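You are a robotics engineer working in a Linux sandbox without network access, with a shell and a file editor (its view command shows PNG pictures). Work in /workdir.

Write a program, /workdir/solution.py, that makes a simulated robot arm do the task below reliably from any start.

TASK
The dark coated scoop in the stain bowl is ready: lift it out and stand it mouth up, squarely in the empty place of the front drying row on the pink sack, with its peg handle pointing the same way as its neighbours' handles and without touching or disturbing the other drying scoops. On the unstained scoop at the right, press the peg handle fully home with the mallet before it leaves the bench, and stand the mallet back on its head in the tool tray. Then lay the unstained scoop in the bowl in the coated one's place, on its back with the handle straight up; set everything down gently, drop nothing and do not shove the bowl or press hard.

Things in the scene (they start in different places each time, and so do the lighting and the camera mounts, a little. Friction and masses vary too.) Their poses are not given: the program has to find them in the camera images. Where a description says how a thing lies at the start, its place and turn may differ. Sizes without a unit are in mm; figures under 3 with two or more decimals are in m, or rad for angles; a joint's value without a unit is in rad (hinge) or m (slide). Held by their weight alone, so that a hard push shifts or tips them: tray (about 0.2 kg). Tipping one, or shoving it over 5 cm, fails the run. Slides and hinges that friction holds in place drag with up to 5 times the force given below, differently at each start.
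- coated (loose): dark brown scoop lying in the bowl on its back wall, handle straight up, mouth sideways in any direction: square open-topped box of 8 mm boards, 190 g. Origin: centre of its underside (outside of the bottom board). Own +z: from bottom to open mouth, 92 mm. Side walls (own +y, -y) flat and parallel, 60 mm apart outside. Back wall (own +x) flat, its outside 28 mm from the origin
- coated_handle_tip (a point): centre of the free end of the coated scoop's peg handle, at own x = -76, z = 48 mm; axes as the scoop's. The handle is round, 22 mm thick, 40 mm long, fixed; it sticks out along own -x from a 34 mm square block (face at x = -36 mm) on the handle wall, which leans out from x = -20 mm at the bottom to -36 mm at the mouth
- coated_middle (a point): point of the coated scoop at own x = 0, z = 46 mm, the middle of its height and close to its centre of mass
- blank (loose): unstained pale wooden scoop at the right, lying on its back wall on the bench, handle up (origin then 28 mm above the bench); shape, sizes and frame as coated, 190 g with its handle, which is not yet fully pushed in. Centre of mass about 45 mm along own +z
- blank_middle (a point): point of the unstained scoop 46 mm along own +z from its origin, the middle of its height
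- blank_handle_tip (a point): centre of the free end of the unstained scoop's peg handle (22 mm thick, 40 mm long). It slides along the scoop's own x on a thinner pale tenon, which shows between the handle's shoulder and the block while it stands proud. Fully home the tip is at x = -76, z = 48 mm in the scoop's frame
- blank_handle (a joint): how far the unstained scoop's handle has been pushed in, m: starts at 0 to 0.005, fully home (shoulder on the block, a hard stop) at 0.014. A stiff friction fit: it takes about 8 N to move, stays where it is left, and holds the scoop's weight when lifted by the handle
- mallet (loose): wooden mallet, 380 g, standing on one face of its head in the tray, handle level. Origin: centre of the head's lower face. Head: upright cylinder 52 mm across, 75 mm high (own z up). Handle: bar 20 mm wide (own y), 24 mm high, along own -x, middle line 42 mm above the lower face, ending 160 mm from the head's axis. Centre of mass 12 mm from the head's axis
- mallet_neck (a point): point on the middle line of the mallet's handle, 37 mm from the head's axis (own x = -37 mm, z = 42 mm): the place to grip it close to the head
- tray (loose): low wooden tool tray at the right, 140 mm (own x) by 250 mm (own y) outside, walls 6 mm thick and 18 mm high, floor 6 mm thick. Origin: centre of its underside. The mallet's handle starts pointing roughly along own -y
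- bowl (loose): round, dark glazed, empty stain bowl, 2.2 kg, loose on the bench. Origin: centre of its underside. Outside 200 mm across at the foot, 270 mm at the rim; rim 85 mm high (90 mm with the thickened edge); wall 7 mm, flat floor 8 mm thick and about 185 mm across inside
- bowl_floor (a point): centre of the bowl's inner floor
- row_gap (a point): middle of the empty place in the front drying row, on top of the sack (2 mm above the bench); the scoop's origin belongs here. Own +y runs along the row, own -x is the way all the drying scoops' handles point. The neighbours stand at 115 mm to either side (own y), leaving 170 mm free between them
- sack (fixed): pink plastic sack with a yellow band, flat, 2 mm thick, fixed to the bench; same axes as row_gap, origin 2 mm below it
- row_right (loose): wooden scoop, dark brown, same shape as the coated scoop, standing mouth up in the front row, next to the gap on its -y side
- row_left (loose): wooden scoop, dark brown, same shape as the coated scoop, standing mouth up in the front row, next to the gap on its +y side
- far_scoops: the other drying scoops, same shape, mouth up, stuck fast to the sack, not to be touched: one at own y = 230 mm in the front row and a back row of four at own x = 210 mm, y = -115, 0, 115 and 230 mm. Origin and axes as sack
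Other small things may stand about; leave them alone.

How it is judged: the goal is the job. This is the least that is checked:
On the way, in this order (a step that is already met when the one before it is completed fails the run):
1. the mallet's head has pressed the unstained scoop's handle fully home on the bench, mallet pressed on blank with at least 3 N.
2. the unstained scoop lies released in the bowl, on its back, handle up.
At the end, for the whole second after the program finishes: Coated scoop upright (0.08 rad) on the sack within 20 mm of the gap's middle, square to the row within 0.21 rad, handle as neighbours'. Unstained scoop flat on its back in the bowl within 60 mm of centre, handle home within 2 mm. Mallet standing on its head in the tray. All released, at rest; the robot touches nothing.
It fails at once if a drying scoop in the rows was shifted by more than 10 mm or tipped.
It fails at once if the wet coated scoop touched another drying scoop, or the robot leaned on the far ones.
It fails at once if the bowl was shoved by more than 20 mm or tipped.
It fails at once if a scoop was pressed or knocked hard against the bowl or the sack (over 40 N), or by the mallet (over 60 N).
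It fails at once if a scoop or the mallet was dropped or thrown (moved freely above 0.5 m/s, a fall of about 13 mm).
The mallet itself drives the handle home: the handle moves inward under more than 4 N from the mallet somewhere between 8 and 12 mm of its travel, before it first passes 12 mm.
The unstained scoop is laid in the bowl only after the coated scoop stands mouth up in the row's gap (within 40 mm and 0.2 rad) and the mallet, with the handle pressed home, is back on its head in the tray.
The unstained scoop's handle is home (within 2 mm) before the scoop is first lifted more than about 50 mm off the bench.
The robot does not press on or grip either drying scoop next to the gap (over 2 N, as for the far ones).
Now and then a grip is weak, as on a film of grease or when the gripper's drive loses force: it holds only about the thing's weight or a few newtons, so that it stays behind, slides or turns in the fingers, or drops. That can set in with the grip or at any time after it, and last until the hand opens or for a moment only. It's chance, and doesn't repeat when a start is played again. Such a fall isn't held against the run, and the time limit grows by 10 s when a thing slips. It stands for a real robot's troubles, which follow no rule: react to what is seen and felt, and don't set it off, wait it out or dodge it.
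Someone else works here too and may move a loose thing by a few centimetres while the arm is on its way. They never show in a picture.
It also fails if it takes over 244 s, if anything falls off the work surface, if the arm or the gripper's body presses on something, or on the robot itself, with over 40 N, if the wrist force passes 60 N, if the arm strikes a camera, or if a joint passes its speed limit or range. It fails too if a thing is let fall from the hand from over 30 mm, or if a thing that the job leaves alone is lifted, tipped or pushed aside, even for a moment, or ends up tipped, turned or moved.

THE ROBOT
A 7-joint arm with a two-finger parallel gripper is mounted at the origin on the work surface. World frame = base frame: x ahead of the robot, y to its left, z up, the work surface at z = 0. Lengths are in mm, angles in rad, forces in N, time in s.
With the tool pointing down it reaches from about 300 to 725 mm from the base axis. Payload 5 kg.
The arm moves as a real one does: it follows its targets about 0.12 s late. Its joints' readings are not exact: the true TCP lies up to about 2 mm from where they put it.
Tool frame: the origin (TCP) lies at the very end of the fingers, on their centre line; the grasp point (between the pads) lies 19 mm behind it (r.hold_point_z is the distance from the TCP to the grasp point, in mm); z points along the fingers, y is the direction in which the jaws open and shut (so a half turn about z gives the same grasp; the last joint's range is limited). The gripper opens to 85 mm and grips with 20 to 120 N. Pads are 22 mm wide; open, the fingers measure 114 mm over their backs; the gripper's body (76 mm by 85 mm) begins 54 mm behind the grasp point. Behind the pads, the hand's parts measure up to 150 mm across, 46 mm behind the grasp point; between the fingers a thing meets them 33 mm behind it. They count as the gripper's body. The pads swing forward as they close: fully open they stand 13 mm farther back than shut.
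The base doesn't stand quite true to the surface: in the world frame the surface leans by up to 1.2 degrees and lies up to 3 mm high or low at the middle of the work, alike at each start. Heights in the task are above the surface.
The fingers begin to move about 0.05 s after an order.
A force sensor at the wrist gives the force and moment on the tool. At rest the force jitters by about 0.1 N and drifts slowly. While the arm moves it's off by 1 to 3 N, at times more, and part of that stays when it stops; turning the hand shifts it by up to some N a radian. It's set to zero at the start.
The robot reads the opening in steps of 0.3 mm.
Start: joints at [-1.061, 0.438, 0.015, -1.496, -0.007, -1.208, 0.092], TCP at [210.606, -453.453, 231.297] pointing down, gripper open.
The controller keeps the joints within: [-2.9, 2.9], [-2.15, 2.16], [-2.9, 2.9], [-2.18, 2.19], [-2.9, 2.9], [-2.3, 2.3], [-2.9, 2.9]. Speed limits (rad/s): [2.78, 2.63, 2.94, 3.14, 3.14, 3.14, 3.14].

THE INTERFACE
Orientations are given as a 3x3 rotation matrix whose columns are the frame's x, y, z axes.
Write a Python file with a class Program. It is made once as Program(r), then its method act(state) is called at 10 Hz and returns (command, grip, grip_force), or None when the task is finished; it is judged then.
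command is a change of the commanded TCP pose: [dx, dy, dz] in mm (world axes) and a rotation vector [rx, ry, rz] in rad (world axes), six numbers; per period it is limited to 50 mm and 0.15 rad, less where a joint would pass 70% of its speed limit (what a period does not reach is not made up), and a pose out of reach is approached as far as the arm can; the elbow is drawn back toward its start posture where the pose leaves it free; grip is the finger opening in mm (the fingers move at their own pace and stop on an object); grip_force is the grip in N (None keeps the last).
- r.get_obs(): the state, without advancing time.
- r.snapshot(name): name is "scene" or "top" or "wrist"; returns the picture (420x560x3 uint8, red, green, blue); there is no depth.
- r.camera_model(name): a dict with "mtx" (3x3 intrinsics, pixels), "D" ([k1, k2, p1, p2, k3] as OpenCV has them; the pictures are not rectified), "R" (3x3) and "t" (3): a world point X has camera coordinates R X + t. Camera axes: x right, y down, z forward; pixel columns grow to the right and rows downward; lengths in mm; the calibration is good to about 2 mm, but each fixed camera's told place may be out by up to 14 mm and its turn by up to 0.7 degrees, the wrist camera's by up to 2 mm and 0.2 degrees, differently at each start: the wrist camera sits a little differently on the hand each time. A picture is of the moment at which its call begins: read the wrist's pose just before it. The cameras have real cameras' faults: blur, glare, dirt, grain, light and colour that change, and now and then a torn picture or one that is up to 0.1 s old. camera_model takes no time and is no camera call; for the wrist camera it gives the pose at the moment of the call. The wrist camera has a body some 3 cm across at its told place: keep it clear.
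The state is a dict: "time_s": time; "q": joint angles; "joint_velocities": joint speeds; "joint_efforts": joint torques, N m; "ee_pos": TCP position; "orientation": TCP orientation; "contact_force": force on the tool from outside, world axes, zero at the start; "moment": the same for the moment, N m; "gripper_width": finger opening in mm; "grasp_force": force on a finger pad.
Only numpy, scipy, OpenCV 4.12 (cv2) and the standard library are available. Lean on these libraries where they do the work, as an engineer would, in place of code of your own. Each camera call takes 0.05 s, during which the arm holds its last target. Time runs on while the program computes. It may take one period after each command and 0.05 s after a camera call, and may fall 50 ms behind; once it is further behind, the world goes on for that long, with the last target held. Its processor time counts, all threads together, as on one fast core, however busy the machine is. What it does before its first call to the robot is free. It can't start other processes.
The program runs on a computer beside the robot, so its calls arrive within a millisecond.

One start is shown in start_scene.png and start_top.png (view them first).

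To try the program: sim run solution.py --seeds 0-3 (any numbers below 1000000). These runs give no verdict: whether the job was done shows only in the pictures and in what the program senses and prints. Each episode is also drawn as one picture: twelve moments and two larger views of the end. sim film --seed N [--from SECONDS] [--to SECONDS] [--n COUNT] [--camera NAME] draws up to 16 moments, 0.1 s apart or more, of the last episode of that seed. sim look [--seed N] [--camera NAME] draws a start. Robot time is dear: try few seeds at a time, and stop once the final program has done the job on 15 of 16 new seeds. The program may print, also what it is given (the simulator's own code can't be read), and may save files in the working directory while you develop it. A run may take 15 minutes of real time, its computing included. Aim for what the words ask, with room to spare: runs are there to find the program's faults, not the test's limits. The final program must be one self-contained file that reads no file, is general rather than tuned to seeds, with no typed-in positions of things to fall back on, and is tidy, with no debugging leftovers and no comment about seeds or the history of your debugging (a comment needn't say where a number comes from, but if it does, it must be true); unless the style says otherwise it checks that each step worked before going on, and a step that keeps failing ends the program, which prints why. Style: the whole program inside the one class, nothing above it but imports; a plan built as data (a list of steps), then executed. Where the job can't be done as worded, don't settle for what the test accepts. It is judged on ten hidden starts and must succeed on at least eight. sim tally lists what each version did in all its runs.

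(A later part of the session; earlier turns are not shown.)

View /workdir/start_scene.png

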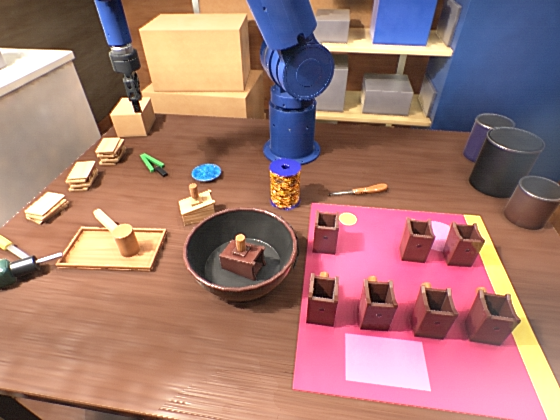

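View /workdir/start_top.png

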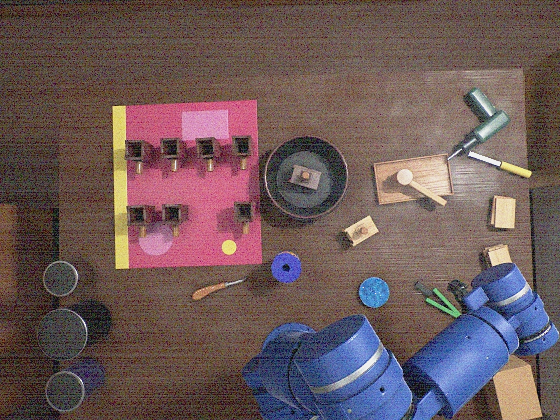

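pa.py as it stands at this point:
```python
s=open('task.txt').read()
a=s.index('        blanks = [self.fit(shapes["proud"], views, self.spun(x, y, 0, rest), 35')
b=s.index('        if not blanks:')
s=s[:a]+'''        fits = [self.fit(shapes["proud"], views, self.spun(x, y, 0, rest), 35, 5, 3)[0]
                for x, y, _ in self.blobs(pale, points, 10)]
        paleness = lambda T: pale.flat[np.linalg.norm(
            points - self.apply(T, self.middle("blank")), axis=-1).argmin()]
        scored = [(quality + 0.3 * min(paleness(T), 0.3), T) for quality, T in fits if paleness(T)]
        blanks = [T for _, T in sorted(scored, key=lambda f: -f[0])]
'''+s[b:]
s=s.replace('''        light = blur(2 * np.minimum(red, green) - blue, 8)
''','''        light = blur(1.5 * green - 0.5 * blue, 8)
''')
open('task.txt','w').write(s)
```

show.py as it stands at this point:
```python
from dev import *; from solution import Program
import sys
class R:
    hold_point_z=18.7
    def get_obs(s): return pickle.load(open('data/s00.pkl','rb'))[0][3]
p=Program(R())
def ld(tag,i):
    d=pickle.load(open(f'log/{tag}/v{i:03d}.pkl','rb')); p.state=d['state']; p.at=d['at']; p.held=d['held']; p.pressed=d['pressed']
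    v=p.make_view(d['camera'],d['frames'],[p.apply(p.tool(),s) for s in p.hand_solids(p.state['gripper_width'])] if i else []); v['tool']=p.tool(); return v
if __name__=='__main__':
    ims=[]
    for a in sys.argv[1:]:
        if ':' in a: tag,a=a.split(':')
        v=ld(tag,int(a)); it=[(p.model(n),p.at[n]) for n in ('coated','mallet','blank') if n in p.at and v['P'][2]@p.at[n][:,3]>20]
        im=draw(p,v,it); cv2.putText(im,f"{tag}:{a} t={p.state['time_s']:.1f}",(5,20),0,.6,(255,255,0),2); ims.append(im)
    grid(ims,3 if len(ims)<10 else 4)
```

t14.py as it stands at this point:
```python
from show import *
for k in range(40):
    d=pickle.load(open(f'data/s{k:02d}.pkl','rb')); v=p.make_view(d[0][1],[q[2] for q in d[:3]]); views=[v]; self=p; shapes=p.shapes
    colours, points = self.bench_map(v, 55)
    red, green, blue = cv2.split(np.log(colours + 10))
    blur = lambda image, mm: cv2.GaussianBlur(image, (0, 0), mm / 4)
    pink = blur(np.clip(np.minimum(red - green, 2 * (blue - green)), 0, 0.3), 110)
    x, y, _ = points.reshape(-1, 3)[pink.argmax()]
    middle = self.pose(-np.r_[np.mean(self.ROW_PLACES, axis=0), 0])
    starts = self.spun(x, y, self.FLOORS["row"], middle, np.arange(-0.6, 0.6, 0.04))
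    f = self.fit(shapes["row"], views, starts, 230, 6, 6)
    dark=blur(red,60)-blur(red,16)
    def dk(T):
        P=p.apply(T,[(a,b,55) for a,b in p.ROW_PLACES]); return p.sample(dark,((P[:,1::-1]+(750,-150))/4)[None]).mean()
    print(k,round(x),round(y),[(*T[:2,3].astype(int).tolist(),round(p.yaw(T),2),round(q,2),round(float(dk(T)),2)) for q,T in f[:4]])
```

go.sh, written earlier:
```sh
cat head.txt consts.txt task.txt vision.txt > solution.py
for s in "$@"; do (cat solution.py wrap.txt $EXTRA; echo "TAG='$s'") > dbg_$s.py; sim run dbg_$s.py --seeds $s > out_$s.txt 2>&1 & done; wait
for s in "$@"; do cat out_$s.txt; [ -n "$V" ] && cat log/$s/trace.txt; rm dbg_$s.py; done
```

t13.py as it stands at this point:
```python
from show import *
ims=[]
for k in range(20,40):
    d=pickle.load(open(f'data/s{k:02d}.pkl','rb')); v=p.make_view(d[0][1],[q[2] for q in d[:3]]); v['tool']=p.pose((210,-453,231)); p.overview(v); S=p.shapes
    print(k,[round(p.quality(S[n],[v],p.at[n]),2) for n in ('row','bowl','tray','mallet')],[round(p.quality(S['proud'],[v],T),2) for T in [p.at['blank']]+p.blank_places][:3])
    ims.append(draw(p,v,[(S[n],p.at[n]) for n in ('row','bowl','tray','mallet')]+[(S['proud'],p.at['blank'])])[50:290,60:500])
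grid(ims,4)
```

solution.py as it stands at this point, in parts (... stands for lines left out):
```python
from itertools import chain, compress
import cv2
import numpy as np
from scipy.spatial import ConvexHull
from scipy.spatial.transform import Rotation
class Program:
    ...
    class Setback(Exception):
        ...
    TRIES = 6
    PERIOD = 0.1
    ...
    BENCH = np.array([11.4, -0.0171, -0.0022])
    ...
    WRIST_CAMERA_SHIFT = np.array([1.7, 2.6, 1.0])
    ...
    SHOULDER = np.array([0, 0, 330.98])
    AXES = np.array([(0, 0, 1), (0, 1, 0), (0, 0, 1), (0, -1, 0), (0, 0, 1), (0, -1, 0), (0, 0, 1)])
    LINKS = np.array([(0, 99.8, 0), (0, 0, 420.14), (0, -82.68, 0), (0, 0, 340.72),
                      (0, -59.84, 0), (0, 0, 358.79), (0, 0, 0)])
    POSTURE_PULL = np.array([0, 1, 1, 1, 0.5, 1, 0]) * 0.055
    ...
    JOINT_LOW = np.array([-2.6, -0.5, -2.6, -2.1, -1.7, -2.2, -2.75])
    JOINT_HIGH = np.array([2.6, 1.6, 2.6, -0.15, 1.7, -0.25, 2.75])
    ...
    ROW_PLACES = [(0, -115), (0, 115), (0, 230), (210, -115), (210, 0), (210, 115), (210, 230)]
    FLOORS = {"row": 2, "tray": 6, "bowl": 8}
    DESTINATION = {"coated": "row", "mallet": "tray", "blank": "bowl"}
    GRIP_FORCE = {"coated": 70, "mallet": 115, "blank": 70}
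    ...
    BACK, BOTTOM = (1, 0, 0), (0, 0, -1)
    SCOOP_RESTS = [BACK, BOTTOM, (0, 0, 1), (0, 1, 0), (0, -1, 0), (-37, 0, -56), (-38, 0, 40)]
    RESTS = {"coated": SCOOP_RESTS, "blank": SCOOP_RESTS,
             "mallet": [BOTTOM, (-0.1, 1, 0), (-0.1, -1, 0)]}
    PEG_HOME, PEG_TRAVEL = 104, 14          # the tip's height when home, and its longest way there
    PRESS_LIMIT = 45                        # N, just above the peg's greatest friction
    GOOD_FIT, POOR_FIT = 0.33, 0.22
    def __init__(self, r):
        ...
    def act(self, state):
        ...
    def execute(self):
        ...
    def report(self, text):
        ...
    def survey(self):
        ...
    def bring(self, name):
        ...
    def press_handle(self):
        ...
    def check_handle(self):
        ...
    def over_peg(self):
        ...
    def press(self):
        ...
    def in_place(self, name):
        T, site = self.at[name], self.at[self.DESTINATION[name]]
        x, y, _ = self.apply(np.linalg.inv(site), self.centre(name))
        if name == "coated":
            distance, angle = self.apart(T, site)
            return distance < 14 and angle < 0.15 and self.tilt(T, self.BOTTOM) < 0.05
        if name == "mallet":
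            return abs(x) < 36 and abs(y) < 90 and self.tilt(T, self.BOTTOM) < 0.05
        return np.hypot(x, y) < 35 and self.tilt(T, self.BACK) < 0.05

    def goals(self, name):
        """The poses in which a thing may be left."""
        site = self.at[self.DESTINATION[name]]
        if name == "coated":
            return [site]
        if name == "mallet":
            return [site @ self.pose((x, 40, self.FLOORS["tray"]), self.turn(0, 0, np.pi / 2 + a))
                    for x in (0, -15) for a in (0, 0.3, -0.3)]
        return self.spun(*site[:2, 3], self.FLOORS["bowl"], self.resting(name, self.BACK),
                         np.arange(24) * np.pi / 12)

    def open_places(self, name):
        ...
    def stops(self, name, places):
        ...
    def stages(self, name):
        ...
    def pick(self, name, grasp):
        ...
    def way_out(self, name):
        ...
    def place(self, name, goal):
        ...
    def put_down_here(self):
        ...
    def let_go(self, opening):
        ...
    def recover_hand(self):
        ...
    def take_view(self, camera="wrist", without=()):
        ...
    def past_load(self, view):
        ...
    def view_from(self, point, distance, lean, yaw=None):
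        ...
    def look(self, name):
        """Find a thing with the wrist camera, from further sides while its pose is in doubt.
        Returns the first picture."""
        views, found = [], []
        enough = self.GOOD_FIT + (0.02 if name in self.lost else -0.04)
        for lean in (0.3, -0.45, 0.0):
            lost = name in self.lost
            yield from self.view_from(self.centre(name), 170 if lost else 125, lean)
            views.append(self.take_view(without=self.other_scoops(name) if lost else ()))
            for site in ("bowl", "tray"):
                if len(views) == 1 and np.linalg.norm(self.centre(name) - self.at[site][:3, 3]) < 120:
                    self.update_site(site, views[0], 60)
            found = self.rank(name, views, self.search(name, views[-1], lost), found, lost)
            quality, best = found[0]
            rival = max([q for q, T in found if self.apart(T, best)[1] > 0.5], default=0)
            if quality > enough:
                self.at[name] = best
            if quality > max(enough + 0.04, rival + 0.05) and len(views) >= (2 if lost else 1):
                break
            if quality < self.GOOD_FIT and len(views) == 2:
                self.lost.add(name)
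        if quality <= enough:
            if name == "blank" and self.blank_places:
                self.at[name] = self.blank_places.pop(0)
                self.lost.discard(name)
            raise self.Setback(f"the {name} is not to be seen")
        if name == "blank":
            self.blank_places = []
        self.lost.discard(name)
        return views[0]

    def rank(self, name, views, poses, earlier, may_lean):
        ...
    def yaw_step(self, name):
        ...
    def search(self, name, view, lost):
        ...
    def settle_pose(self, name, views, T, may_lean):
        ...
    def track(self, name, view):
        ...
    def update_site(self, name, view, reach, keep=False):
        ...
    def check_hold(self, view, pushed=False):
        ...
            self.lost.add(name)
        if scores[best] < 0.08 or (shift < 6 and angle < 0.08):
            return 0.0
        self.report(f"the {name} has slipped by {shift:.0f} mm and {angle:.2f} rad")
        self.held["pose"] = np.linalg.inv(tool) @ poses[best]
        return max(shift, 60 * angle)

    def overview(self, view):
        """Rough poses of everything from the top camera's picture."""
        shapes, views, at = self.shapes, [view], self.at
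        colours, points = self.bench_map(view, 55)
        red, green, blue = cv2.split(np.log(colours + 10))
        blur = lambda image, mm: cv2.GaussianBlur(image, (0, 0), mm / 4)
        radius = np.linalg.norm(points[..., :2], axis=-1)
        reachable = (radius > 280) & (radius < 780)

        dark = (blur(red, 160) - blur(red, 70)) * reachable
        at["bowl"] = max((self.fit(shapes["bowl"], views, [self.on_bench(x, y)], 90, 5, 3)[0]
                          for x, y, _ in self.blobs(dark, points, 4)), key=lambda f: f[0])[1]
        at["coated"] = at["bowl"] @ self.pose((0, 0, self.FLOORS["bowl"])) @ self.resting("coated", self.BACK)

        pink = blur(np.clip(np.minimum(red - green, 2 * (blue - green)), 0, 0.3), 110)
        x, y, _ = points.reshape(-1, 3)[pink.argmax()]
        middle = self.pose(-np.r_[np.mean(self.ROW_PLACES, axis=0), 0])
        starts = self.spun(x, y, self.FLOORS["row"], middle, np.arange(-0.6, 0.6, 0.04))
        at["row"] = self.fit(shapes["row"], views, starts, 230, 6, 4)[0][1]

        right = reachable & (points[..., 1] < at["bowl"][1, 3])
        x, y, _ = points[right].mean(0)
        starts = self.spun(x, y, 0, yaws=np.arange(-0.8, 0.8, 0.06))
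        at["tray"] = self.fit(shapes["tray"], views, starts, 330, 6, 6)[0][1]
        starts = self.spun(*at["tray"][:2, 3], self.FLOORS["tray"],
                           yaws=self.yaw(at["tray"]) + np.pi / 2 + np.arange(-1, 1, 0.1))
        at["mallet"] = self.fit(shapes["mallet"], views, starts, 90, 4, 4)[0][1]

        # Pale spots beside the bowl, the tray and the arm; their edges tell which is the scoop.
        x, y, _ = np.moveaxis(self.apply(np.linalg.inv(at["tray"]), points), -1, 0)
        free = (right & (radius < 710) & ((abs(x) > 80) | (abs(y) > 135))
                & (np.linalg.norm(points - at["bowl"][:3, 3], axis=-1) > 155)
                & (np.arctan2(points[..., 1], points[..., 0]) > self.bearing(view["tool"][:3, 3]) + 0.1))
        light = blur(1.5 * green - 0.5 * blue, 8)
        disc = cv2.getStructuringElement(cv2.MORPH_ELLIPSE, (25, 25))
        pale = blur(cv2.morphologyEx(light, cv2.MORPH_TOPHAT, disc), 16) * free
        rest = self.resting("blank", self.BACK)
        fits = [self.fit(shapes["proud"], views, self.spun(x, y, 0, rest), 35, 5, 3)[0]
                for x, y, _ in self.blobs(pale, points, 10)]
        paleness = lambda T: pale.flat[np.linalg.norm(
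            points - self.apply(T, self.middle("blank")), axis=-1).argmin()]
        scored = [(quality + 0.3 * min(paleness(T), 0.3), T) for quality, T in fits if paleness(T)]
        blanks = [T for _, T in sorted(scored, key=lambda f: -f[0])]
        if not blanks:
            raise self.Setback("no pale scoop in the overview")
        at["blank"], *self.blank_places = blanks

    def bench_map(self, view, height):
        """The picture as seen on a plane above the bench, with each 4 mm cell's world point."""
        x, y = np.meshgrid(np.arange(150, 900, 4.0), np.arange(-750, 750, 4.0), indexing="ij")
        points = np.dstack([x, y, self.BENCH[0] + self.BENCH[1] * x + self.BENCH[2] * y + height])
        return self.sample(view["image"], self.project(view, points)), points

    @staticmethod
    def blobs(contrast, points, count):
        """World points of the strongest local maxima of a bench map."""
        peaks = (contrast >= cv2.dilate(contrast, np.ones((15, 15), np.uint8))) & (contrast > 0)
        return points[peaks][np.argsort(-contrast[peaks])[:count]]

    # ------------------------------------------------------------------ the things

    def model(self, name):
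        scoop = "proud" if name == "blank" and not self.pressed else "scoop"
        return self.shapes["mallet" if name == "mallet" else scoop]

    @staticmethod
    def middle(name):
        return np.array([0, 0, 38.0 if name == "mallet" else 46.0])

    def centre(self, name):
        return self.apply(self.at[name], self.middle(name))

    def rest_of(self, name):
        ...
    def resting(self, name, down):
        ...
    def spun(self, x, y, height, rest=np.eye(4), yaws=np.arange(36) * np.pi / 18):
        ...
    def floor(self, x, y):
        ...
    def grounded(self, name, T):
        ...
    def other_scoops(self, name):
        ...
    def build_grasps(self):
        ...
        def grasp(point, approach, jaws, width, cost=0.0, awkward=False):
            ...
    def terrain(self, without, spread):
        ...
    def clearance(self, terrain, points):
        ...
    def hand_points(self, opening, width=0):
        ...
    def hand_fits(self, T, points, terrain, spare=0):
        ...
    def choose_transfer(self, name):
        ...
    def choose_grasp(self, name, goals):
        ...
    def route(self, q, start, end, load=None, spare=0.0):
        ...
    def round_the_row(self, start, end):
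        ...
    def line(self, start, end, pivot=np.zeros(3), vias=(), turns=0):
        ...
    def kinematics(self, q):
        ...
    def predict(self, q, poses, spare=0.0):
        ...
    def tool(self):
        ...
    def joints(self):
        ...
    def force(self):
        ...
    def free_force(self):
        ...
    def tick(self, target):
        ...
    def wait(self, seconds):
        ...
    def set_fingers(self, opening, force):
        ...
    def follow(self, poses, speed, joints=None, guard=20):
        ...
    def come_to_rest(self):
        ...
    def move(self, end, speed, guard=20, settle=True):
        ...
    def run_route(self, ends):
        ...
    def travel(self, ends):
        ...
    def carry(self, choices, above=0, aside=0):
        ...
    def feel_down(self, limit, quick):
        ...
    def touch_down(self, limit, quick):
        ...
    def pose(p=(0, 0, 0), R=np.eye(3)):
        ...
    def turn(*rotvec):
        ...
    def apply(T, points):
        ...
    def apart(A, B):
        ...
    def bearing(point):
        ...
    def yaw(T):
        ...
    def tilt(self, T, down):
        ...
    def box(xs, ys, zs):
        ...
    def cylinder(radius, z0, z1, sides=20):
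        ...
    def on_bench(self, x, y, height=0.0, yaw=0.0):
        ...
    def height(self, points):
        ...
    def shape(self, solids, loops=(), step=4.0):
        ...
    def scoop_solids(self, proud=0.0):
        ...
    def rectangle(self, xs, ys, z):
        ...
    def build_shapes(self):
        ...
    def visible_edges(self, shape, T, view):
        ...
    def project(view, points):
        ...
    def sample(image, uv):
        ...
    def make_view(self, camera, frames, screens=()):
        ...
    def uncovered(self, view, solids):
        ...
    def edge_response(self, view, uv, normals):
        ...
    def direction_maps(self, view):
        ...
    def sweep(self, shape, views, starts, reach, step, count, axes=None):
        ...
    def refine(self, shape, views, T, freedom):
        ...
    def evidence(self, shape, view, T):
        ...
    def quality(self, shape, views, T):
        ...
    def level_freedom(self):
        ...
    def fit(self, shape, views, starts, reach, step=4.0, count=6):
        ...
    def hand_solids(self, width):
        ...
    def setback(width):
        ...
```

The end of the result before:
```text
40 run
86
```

```bash
cd /workdir && export OMP_NUM_THREADS=1 && cat > pa.py <<'E'
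s=open('task.txt').read()
a=s.index('    def overview(self, view):')
b=s.index('    @staticmethod\n    def blobs')
s=s[:a]+'''    def overview(self, view):
        """Rough poses of everything from the top camera's picture. Colour proposes the places,
        and the edges decide among them."""
        shapes, views, at = self.shapes, [view], self.at
        colours, points = self.bench_map(view, 55)
        red, green, blue = cv2.split(np.log(colours + 10))
        blur = lambda image, mm: cv2.GaussianBlur(image, (0, 0), mm / 4)
        value = lambda image, point: image.flat[np.linalg.norm(points - point, axis=-1).argmin()]
        radius = np.linalg.norm(points[..., :2], axis=-1)
        reachable = (radius > 280) & (radius < 780)

        dark = (blur(red, 160) - blur(red, 70)) * reachable
        at["bowl"] = max((self.fit(shapes["bowl"], views, [self.on_bench(x, y)], 90, 5, 3)[0]
                          for x, y, _ in self.blobs(dark, points, 4)), key=lambda f: f[0])[1]
        at["coated"] = (at["bowl"] @ self.pose((0, 0, self.FLOORS["bowl"]))
                        @ self.resting("coated", self.BACK))

        # The rows are dark spots on the pink sack.
        pink = np.clip(np.minimum(red - green, 2 * (blue - green)), 0, 0.3)
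        pink = cv2.GaussianBlur(pink, (0, 0), 30, borderType=cv2.BORDER_CONSTANT)
        x, y, _ = points.reshape(-1, 3)[pink.argmax()]
        middle = self.pose(-np.r_[np.mean(self.ROW_PLACES, axis=0), 0])
        starts = self.spun(x, y, self.FLOORS["row"], middle, np.arange(-0.6, 0.6, 0.04))
        spots = blur(red, 60) - blur(red, 16)
        darkness = lambda T: np.mean([value(spots, self.apply(T, (*p, 55))) for p in self.ROW_PLACES])
        at["row"] = max(self.fit(shapes["row"], views, starts, 230, 6, 6),
                        key=lambda f: f[0] + 0.3 * darkness(f[1]))[1]

        right = reachable & (points[..., 1] < at["bowl"][1, 3])
        x, y, _ = points[right].mean(0)
        starts = self.spun(x, y, 0, yaws=np.arange(-0.8, 0.8, 0.06))
        at["tray"] = self.fit(shapes["tray"], views, starts, 330, 6, 6)[0][1]
        starts = self.spun(*at["tray"][:2, 3], self.FLOORS["tray"], yaws=np.arange(0, 2 * np.pi, 0.1))
        at["mallet"] = max(self.fit(shapes["mallet"], views, starts, 90, 4, 8),
                           key=lambda f: f[0] * self.in_tray(f[1]))[1]

        # The unstained scoop is a pale spot clear of the bowl, the tray and the arm.
        x, y, _ = np.moveaxis(self.apply(np.linalg.inv(at["tray"]), points), -1, 0)
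        free = (right & (radius < 710) & ((abs(x) > 80) | (abs(y) > 135))
                & (np.linalg.norm(points - at["bowl"][:3, 3], axis=-1) > 155)
                & (self.bearing(points.T).T > self.bearing(view["tool"][:3, 3]) + 0.1))
        disc = cv2.getStructuringElement(cv2.MORPH_ELLIPSE, (25, 25))
        pale = cv2.morphologyEx(blur(1.5 * green - 0.5 * blue, 8), cv2.MORPH_TOPHAT, disc)
        pale = blur(pale, 16) * free
        rest, blanks = self.resting("blank", self.BACK), []
        for x, y, _ in self.blobs(pale, points, 8):
            quality, T = self.fit(shapes["proud"], views, self.spun(x, y, 0, rest), 35, 5, 3)[0]
            paleness = value(pale, self.apply(T, self.middle("blank")))
            if paleness:
                blanks.append((quality + 0.3 * min(paleness, 0.3), T))
        if not blanks:
            raise self.Setback("no pale scoop in the overview")
        at["blank"], *self.blank_places = [T for _, T in sorted(blanks, key=lambda f: -f[0])[:3]]

    def bench_map(self, view, height):
        """The picture as seen on a plane above the bench, with each 4 mm cell's world point."""
        x, y = np.meshgrid(np.arange(150, 900, 4.0), np.arange(-750, 750, 4.0), indexing="ij")
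        points = np.dstack([x, y, self.BENCH[0] + self.BENCH[1] * x + self.BENCH[2] * y + height])
        return self.sample(view["image"], self.project(view, points)), points

'''+s[b:]
s=s.replace('''        x, y, _ = self.apply(np.linalg.inv(site), self.centre(name))
        if name == "coated":''','''        if name == "coated":''')
s=s.replace('''            return abs(x) < 36 and abs(y) < 90 and self.tilt(T, self.BOTTOM) < 0.05
        return np.hypot(x, y) < 35 and self.tilt(T, self.BACK) < 0.05
''','''            return self.in_tray(T) and self.tilt(T, self.BOTTOM) < 0.05
        off_centre = np.linalg.norm((self.centre(name) - site[:3, 3])[:2])
        return off_centre < 35 and self.tilt(T, self.BACK) < 0.05

    def in_tray(self, mallet):
        x, y, _ = self.apply(np.linalg.inv(self.at["tray"]), mallet[:3, 3])
        return abs(x) < 38 and abs(y) < 93
''')
s=s.replace('''            if quality < self.GOOD_FIT and len(views) == 2:
                self.lost.add(name)
        if quality <= enough:
            if name == "blank" and self.blank_places:
                self.at[name] = self.blank_places.pop(0)
                self.lost.discard(name)
''','''            if quality < self.GOOD_FIT and len(views) == 2 and not untried:
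                self.lost.add(name)
        if quality <= enough:
            if untried:
                self.at[name], *self.blank_places = *untried, self.at[name]
''')
s=s.replace('''        views, found = [], []
        enough =''','''        views, found = [], []
        untried = self.blank_places if name == "blank" else []
        enough =''')
open('task.txt','w').write(s)
E
python3 pa.py; bash go.sh; cat > t13.py <<'E'
from show import *
ims=[]; ATS=[]; b=int(sys.argv[1])
for k in range(b,b+20):
    d=pickle.load(open(f'data/s{k:02d}.pkl','rb')); v=p.make_view(d[0][1],[q[2] for q in d[:3]]); v['tool']=p.pose((210,-453,231)); p.at={}; t=time.time(); p.overview(v); S=p.shapes
    M=np.linalg.inv(p.at['tray'])@p.at['mallet']
    print(k,round(time.time()-t,1),[round(p.quality(S[n],[v],p.at[n]),2) for n in ('row','bowl','tray','mallet')],[round(p.quality(S['proud'],[v],T),2) for T in [p.at['blank']]+p.blank_places][:3],M[:2,3],round(p.yaw(M),2),round(p.yaw(p.at['tray']),2),p.centre('blank')[:2])
    ims.append(draw(p,v,[(S[n],p.at[n]) for n in ('row','bowl','tray','mallet')]+[(S['proud'],p.at['blank'])])[50:290,60:500]); ATS.append(p.at)
grid(ims,4,f'm{b}.png'); pickle.dump(ATS,open(f'data/ats{b}.pkl','wb'))
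E
for b in 0 20 40 60; do python3 t13.py $b > o$b.txt & done; wait; cat o0.txt o20.txt o40.txt o60.txt
```

View /workdir/m40.png

View /workdir/m60.png

```text
0 2.3 [0.3, 0.56, 0.67, 0.6] [0.53, 0.2, 0.19] [ 1.74 63.66] 1.35 0.03 [ 541.68 -190.26]
1 2.6 [0.33, 0.65, 0.61, 0.64] [0.42, 0.19, 0.18] [ 9.12 52.34] 1.62 -0.07 [ 457.83 -346.69]
2 2.2 [0.37, 0.58, 0.53, 0.51] [0.53, 0.19, 0.23] [ 9.4  53.07] 0.91 -0.09 [ 490.72 -176.49]
3 2.6 [0.39, 0.72, 0.63, 0.63] [0.5, 0.19, 0.15] [10.19 62.46] 1.64 -0.11 [ 384.19 -341.96]
4 2.0 [0.36, 0.63, 0.65, 0.55] [0.52, 0.24, 0.2] [-13.78  67.09] 1.77 -0.05 [ 465.58 -219.94]
5 3.5 [0.3, 0.68, 0.75, 0.55] [0.44, 0.2, 0.23] [-10.6  47.9] 1.82 0.08 [ 359.44 -364.27]
6 2.9 [0.35, 0.53, 0.51, 0.61] [0.46, 0.2, 0.14] [-12.58  36.45] 1.1 -0.06 [ 466.43 -340.02]
7 2.5 [0.38, 0.68, 0.61, 0.59] [0.49, 0.24, 0.25] [ 3.04 65.15] 1.39 0.04 [ 434.94 -267.38]
8 2.7 [0.32, 0.67, 0.66, 0.55] [0.39, 0.39, 0.2] [-18.3   69.13] 1.49 -0.02 [ 374.69 -396.19]
9 1.7 [0.28, 0.54, 0.65, 0.42] [0.43, 0.2, 0.23] [-17.26  61.79] 1.57 0.1 [ 372.18 -297.86]
10 1.7 [0.34, 0.62, 0.65, 0.61] [0.52, 0.2, 0.16] [ 6.47 54.31] 1.73 -0.04 [ 477.29 -150.47]
11 1.6 [0.34, 0.54, 0.56, 0.54] [0.45, 0.26, 0.24] [-17.8   65.74] 1.41 0.09 [ 408.38 -205.19]
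12 1.6 [0.34, 0.63, 0.61, 0.53] [0.46, 0.3, 0.26] [-9.6  71.74] 1.71 -0.03 [ 585.91 -164.69]
13 1.7 [0.33, 0.57, 0.59, 0.56] [0.49, 0.2, 0.14] [-16.53  57.68] 1.67 0.11 [ 482.14 -198.37]
14 3.2 [0.36, 0.67, 0.55, 0.55] [0.5, 0.5, 0.2] [10.21 66.3 ] 0.69 -0.06 [ 550.   -205.19]
15 3.5 [0.33, 0.73, 0.7, 0.43] [0.42, 0.26, 0.2] [-2.58 64.99] 2.04 -0.06 [ 382.27 -345.15]
16 3.2 [0.33, 0.63, 0.61, 0.48] [0.45, 0.24, 0.24] [ 4.98 51.56] 1.63 0.04 [ 514.97 -277.73]
17 2.4 [0.31, 0.66, 0.62, 0.64] [0.44, 0.26, 0.18] [-7.18 48.94] 1.34 -0.04 [ 384.97 -246.62]
18 3.2 [0.36, 0.66, 0.57, 0.57] [0.45, 0.2, 0.2] [ 7.94 61.3 ] 0.9 0.03 [ 368.29 -242.58]
19 3.3 [0.35, 0.66, 0.71, 0.43] [0.5, 0.5, 0.3] [-13.39  41.26] 1.4 -0.03 [ 546.46 -209.69]
20 2.9 [0.35, 0.65, 0.51, 0.58] [0.46, 0.46, 0.34] [-4.01 44.79] 1.74 0.09 [ 374.11 -317.95]
21 2.3 [0.34, 0.61, 0.5, 0.55] [0.35, 0.24, 0.21] [15.34 75.38] 1.93 -0.01 [ 412.83 -397.42]
22 2.0 [0.34, 0.58, 0.59, 0.59] [0.47, 0.2, 0.18] [11.02 62.87] 1.52 0.03 [ 395.14 -217.4 ]
23 2.0 [0.37, 0.7, 0.59, 0.52] [0.47, 0.24, 0.18] [ 7.05 50.99] 1.22 -0.13 [ 534.22 -263.63]
24 2.5 [0.32, 0.71, 0.46, 0.57] [0.46, 0.28, 0.26] [19.6  50.24] 1.51 -0.03 [ 529.31 -190.89]
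25 2.5 [0.36, 0.68, 0.65, 0.58] [0.45, 0.15] [ 4.18 49.5 ] 1.43 -0.08 [ 425.13 -271.06]
26 2.1 [0.38, 0.68, 0.68, 0.57] [0.51, 0.26, 0.2] [-10.67  77.62] 1.64 -0.0 [ 414.35 -170.33]
27 2.8 [0.35, 0.56, 0.65, 0.61] [0.42, 0.28, 0.19] [ 3.04 46.19] -0.48 0.0 [ 436.48 -348.71]
28 2.9 [0.4, 0.67, 0.72, 0.61] [0.53, 0.27, 0.27] [ 5.79 56.3 ] 1.76 -0.04 [ 545.55 -208.43]
29 2.3 [0.34, 0.52, 0.61, 0.59] [0.49, 0.2, 0.19] [ 6.02 59.12] 1.6 -0.01 [ 465.38 -300.49]
30 1.7 [0.36, 0.67, 0.62, 0.59] [0.42, 0.2, 0.18] [-2.53 47.76] 0.95 0.04 [ 436.18 -393.36]
31 1.6 [0.34, 0.69, 0.58, 0.58] [0.47, 0.47, 0.23] [17.77 64.33] 1.51 -0.01 [ 424.99 -200.86]
32 1.6 [0.36, 0.62, 0.57, 0.53] [0.43, 0.25, 0.24] [-16.35  63.89] -2.59 0.04 [ 376.95 -238.07]
33 1.7 [0.31, 0.7, 0.61, 0.49] [0.49, 0.24, 0.21] [18.22 50.93] 1.56 0.0 [ 411.19 -319.48]
34 2.7 [0.36, 0.66, 0.66, 0.54] [0.46, 0.3, 0.2] [-7.13 64.48] 1.4 0.03 [ 381.17 -213.39]
35 3.5 [0.36, 0.66, 0.53, 0.6] [0.47, 0.47, 0.25] [ 2.65 40.69] 1.98 0.12 [ 492.   -178.59]
36 3.2 [0.38, 0.67, 0.55, 0.53] [0.52, 0.19, 0.22] [10.01 50.49] 0.85 -0.01 [ 553.51 -225.62]
37 3.3 [0.3, 0.68, 0.7, 0.51] [0.5, 0.2, 0.27] [-0.06 50.88] 1.51 0.02 [ 448.93 -305.86]
38 3.5 [0.35, 0.7, 0.67, 0.65] [0.46, 0.3, 0.2] [-16.15  29.8 ] -1.12 -0.07 [ 396.07 -197.38]
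39 3.3 [0.35, 0.64, 0.52, 0.59] [0.5, 0.24, 0.27] [ 4.83 77.03] 1.61 -0.11 [ 492.43 -225.12]
40 3.0 [0.36, 0.68, 0.56, 0.52] [0.48, 0.46, 0.3] [-12.57  52.68] 1.43 0.08 [ 469.45 -325.69]
41 2.2 [0.38, 0.7, 0.66, 0.52] [0.49, 0.32, 0.24] [13.56 68.04] 1.48 -0.11 [ 366.76 -316.59]
42 2.5 [0.3, 0.64, 0.61, 0.54] [0.41, 0.19, 0.2] [-16.68  49.8 ] 1.4 0.07 [ 364.78 -298.59]
43 3.3 [0.38, 0.64, 0.52, 0.6] [0.43, 0.19, 0.14] [-12.91  60.08] 1.54 -0.0 [ 397.31 -294.25]
44 3.4 [0.36, 0.74, 0.58, 0.49] [0.48, 0.19, 0.2] [-12.78  44.63] 0.72 -0.11 [ 437.03 -237.7 ]
45 3.6 [0.38, 0.67, 0.54, 0.53] [0.42, 0.25, 0.2] [ 4.24 55.94] 0.65 0.11 [ 485.95 -268.21]
46 3.6 [0.38, 0.7, 0.64, 0.57] [0.45, 0.28, 0.23] [-2.15 73.27] 1.76 -0.04 [ 577.77 -203.41]
47 2.7 [0.34, 0.65, 0.57, 0.53] [0.37, 0.37, 0.3] [ 8.17 54.61] 1.73 0.12 [ 346.7 -322.4]
48 1.7 [0.34, 0.7, 0.59, 0.47] [0.35, 0.29, 0.28] [-14.34  64.69] 1.6 0.05 [ 403.8  -416.91]
49 1.6 [0.34, 0.64, 0.61, 0.31] [0.52, 0.26, 0.25] [ -5.98 -69.  ] 1.41 0.08 [ 521.94 -219.11]
50 1.6 [0.33, 0.66, 0.55, 0.57] [0.41, 0.25, 0.22] [-14.64  65.31] 2.52 -0.13 [ 370.95 -385.7 ]
51 1.6 [0.37, 0.71, 0.66, 0.59] [0.46, 0.22, 0.19] [22.73 60.72] 1.77 0.11 [ 572.39 -203.2 ]
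52 2.1 [0.35, 0.71, 0.64, 0.54] [0.48, 0.24, 0.25] [-7.1  62.77] 1.71 -0.0 [ 554.   -177.08]
53 2.8 [0.34, 0.7, 0.56, 0.51] [0.42, 0.42, 0.24] [-14.94  60.84] 1.81 -0.08 [ 424.82 -315.27]
54 2.2 [0.32, 0.7, 0.66, 0.56] [0.47, 0.26, 0.19] [ 6.38 43.89] 1.51 -0.07 [ 479.39 -228.19]
55 2.9 [0.33, 0.68, 0.69, 0.57] [0.46, 0.22, 0.2] [-3.66 71.  ] 1.73 0.04 [ 349.92 -290.55]
56 3.3 [0.35, 0.57, 0.64, 0.49] [0.51, 0.18, 0.19] [13.99 72.93] 1.75 -0.02 [ 452.44 -250.34]
57 3.3 [0.31, 0.61, 0.62, 0.54] [0.51, 0.2, 0.21] [-17.23  77.28] 1.49 0.08 [ 549.47 -208.33]
58 3.4 [0.36, 0.67, 0.6, 0.58] [0.47, 0.19, 0.24] [-19.03  51.26] 1.57 0.03 [ 504.68 -237.46]
59 3.3 [0.37, 0.68, 0.73, 0.58] [0.49, 0.19, 0.23] [-2.56 60.94] 1.61 0.12 [ 477.95 -204.67]
60 3.2 [0.34, 0.63, 0.66, 0.61] [0.47, 0.19, 0.24] [-10.43  47.74] 1.59 -0.1 [ 403.22 -221.59]
61 3.0 [0.31, 0.7, 0.62, 0.59] [0.53, 0.27, 0.27] [-11.75  50.22] 1.54 0.11 [ 542.9  -180.05]
62 2.0 [0.34, 0.65, 0.61, 0.63] [0.43, 0.19, 0.19] [ 8.08 59.38] 1.4 0.05 [ 452.6  -305.36]
63 3.0 [0.33, 0.64, 0.49, 0.64] [0.42, 0.42, 0.19] [-12.08  61.1 ] 2.08 -0.07 [ 426.3  -366.86]
64 3.4 [0.38, 0.75, 0.61, 0.54] [0.46, 0.19, 0.18] [12.42 44.44] 0.48 -0.09 [ 384.5  -326.61]
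65 3.1 [0.38, 0.7, 0.62, 0.56] [0.47, 0.32, 0.31] [-7.18 59.7 ] 1.74 -0.07 [ 414.39 -307.39]
66 3.0 [0.28, 0.47, 0.59, 0.63] [0.53, 0.21, 0.16] [ 4.63 59.94] -2.54 0.08 [ 454.83 -179.67]
67 3.1 [0.34, 0.61, 0.69, 0.49] [0.47, 0.24, 0.24] [ 1.63 65.65] 1.4 -0.02 [ 552.61 -241.19]
68 1.7 [0.36, 0.62, 0.59, 0.59] [0.46, 0.25, 0.24] [14.53 76.51] 0.12 -0.03 [ 393.28 -235.53]
69 1.7 [0.37, 0.68, 0.57, 0.64] [0.46, 0.29, 0.21] [ 0.24 57.13] 1.42 -0.08 [ 407.01 -349.13]
70 1.7 [0.4, 0.7, 0.61, 0.54] [0.45, 0.31, 0.2] [ 8.59 61.39] 1.4 -0.12 [ 406.78 -264.4 ]
71 1.8 [0.34, 0.55, 0.55, 0.63] [0.54, 0.19, 0.18] [-15.96  54.1 ] 1.53 0.07 [ 474.49 -269.74]
72 2.0 [0.35, 0.64, 0.59, 0.55] [0.44, 0.21, 0.19] [-12.62  55.67] 1.67 -0.1 [ 477.07 -366.6 ]
73 2.6 [0.31, 0.61, 0.48, 0.49] [0.4, 0.2, 0.24] [10.78 57.15] 1.77 -0.08 [ 417.78 -349.68]
74 3.0 [0.36, 0.64, 0.65, 0.62] [0.48, 0.25, 0.19] [ 0.93 74.24] 1.51 0.0 [ 435.41 -223.99]
75 2.7 [0.37, 0.63, 0.55, 0.6] [0.51, 0.18, 0.22] [ 1.56 48.75] 1.58 0.06 [ 462.6  -301.06]
76 3.2 [0.38, 0.64, 0.51, 0.5] [0.52, 0.32, 0.22] [-1.84 53.85] -0.41 -0.05 [ 524.15 -225.87]
77 3.3 [0.35, 0.53, 0.61, 0.59] [0.43, 0.19, 0.19] [-9.92 76.93] 0.25 -0.03 [ 358.79 -442.58]
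78 3.3 [0.36, 0.66, 0.52, 0.61] [0.51, 0.22, 0.27] [-3.37 58.49] 2.04 0.09 [ 497.42 -207.3 ]
79 2.6 [0.34, 0.71, 0.63, 0.49] [0.42, 0.29, 0.23] [ 4.04 61.66] 1.71 -0.02 [ 420.77 -271.58]
```

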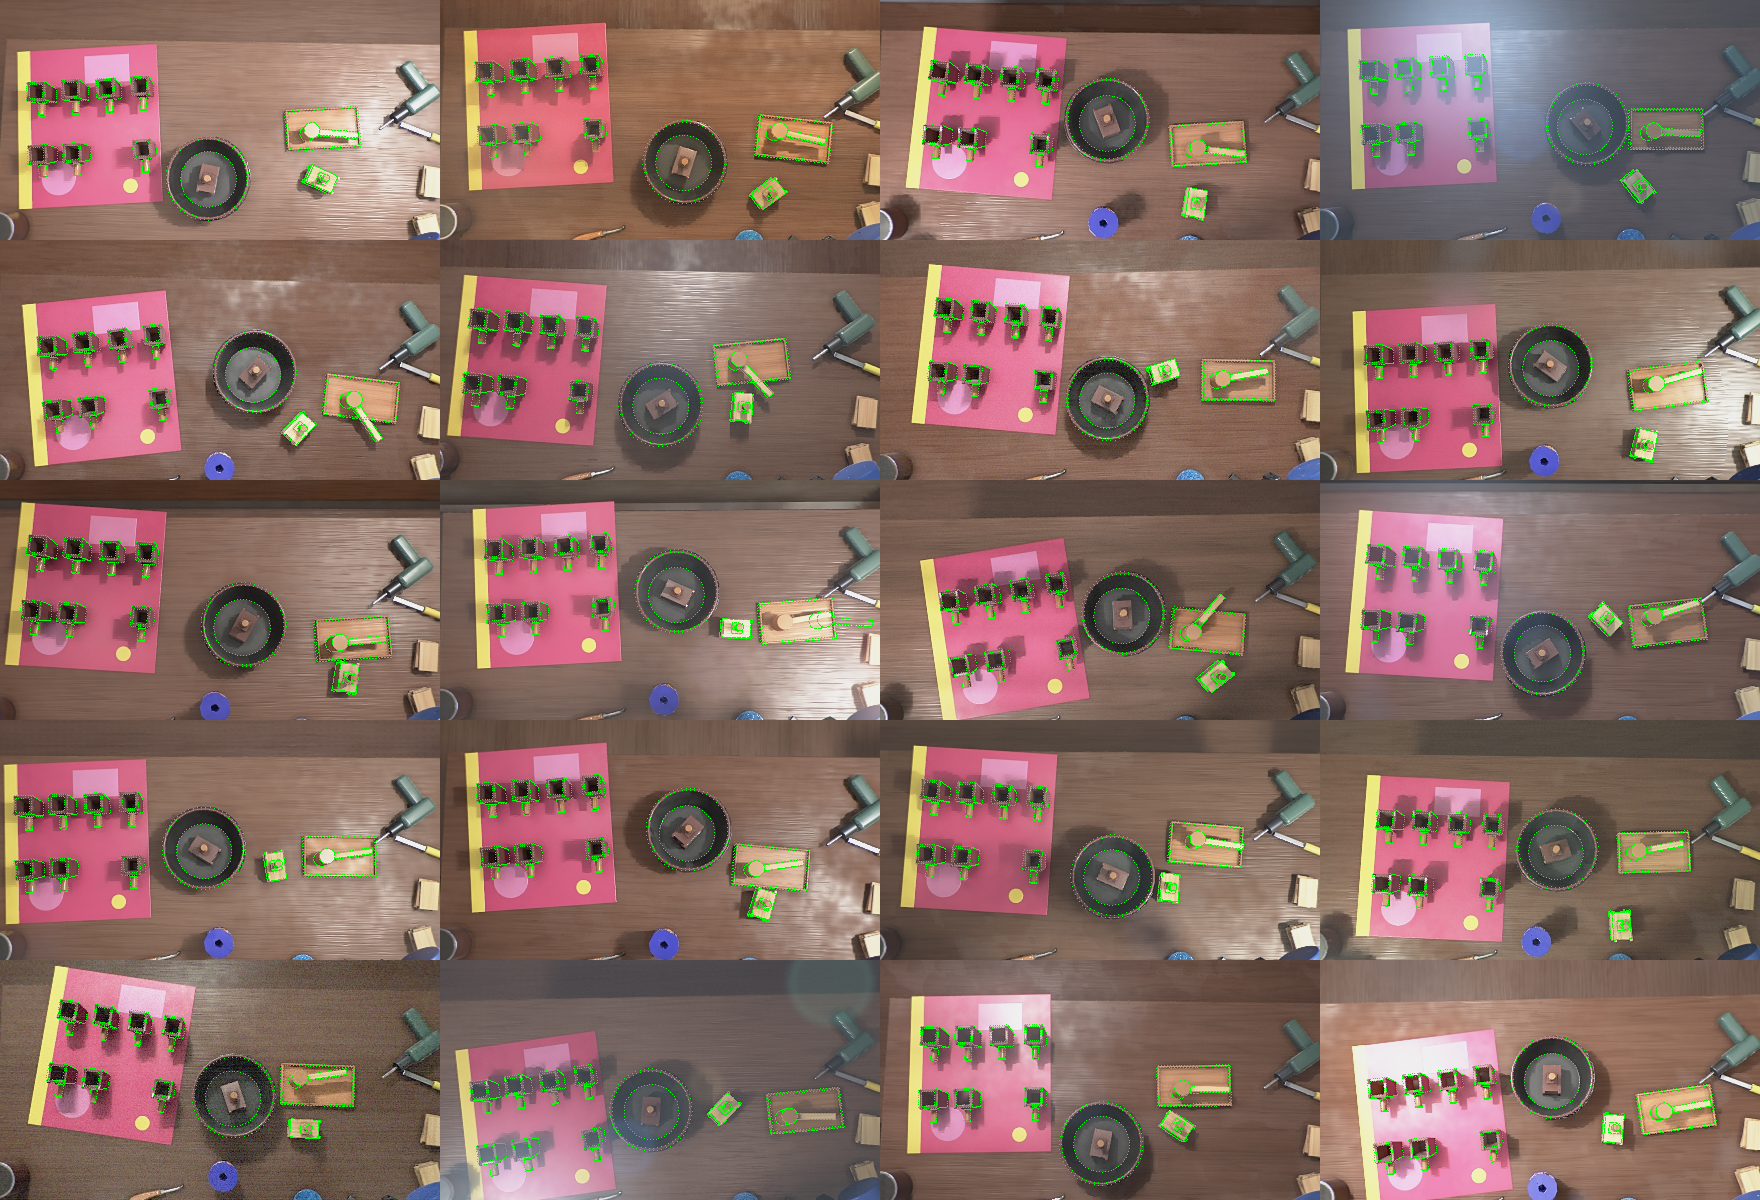

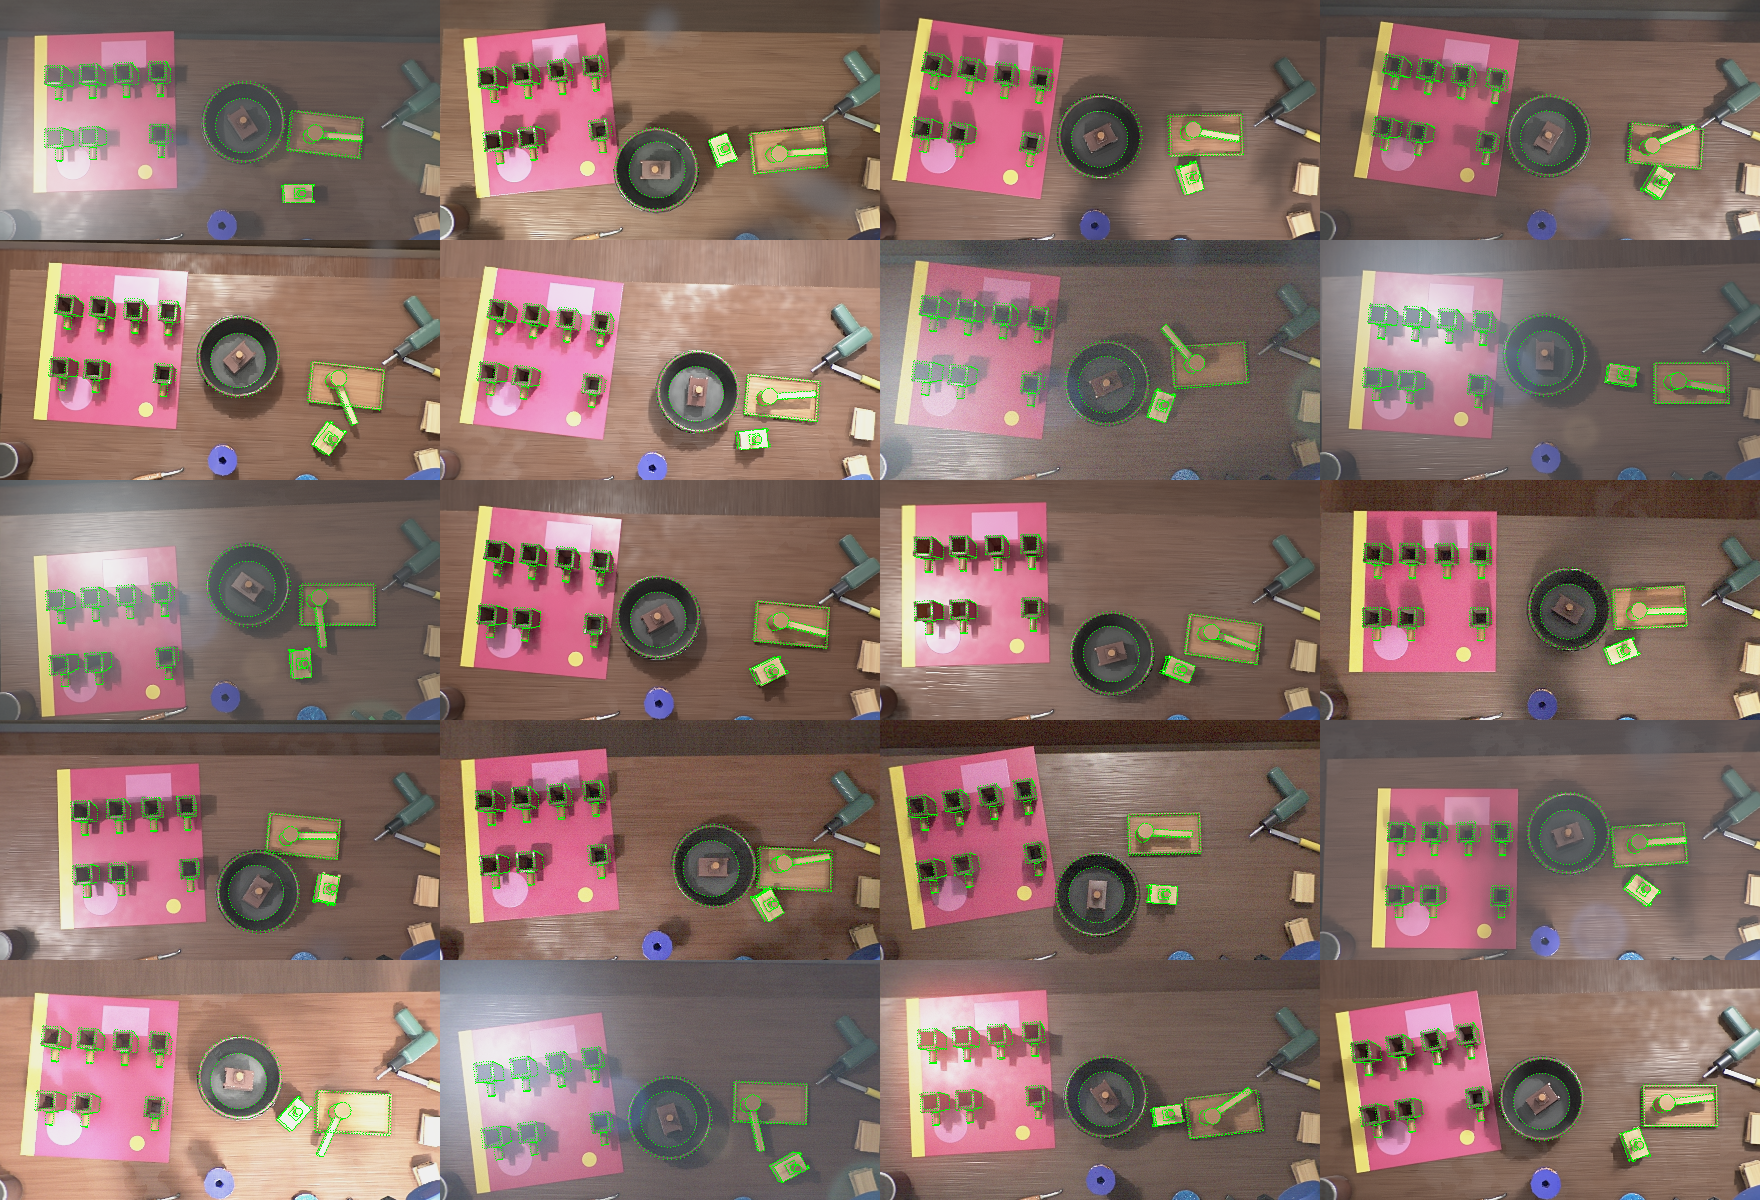

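```bash
cd /workdir && export OMP_NUM_THREADS=1 && cat > pa.py <<'E'
s=open('task.txt').read()
a=s.index('        starts = self.spun(*at["tray"][:2, 3], self.FLOORS["tray"], yaws=np.arange(0')
b=s.index('        # The unstained scoop is a pale spot')
s=s[:a]+'''        starts = [at["tray"] @ self.pose((0, y, self.FLOORS["tray"]), self.turn(0, 0, yaw))
                  for y in (-60, 0, 60) for yaw in np.arange(0, 2 * np.pi, 0.1)]
        at["mallet"] = self.fit(shapes["mallet"], views, starts, 32, 4, 8)[0][1]

'''+s[b:]
s=s.replace('''        if name == "coated":
            distance, angle = self.apart(T, site)''','''        x, y, _ = self.apply(np.linalg.inv(site), self.centre(name))
        if name == "coated":
            distance, angle = self.apart(T, site)''')
a=s.index('            return self.in_tray(T) and'); b=s.index('    def goals(self')
s=s[:a]+'''            return abs(x) < 36 and abs(y) < 90 and self.tilt(T, self.BOTTOM) < 0.05
        return np.hypot(x, y) < 35 and self.tilt(T, self.BACK) < 0.05

'''+s[b:]
open('task.txt','w').write(s)
E
python3 pa.py; bash go.sh; for b in 0 20 40 60; do python3 t13.py $b > o$b.txt & done; wait; cat o0.txt o20.txt o40.txt o60.txt | awk '{print $1,$2,$6,$10,$11,$12,$13,$14}' | column -c 200
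cat > t14.py <<'E'
from show import *
A=sum([pickle.load(open(f'data/ats{b}.pkl','rb')) for b in (0,20,40,60)],[]); E=[]
for k in range(80):
    d=pickle.load(open(f'data/s{k:02d}.pkl','rb')); v=p.make_view(d[0][1],[q[2] for q in d[:3]])
    colours, points = p.bench_map(v, 55)
    red, green, blue = cv2.split(np.log(colours + 10)); c=p.apply(A[k]['row'],np.r_[np.mean(p.ROW_PLACES,0),0])[:2]; e=[]
    mag=(red+blue)/2-green
    for pink in (np.clip(np.minimum(red - green, 2 * (blue - green)), 0, 0.3), np.clip(mag-np.median(mag),0,.3)):
        pink = cv2.GaussianBlur(pink, (0, 0), 30, borderType=cv2.BORDER_CONSTANT)
        e+=[abs(points.reshape(-1, 3)[pink.argmax()][:2]-c).max(),pink.max()]
    E.append(e)
E=np.array(E); print(np.sort(E,0)[-5:],np.sort(E,0)[:4])
E
python3 t14.py
```

```text
[[120.52   0.23 135.12   0.24]
 [131.16   0.23 150.84   0.24]
 [134.84   0.23 155.16   0.24]
 [161.2    0.23 168.05   0.24]
 [168.05   0.24 185.2    0.24]] [[37.29  0.1  25.27  0.11]
 [39.46  0.14 31.1   0.13]
 [41.27  0.15 35.03  0.13]
 [44.25  0.15 36.25  0.13]]
bash: column: command not found
```

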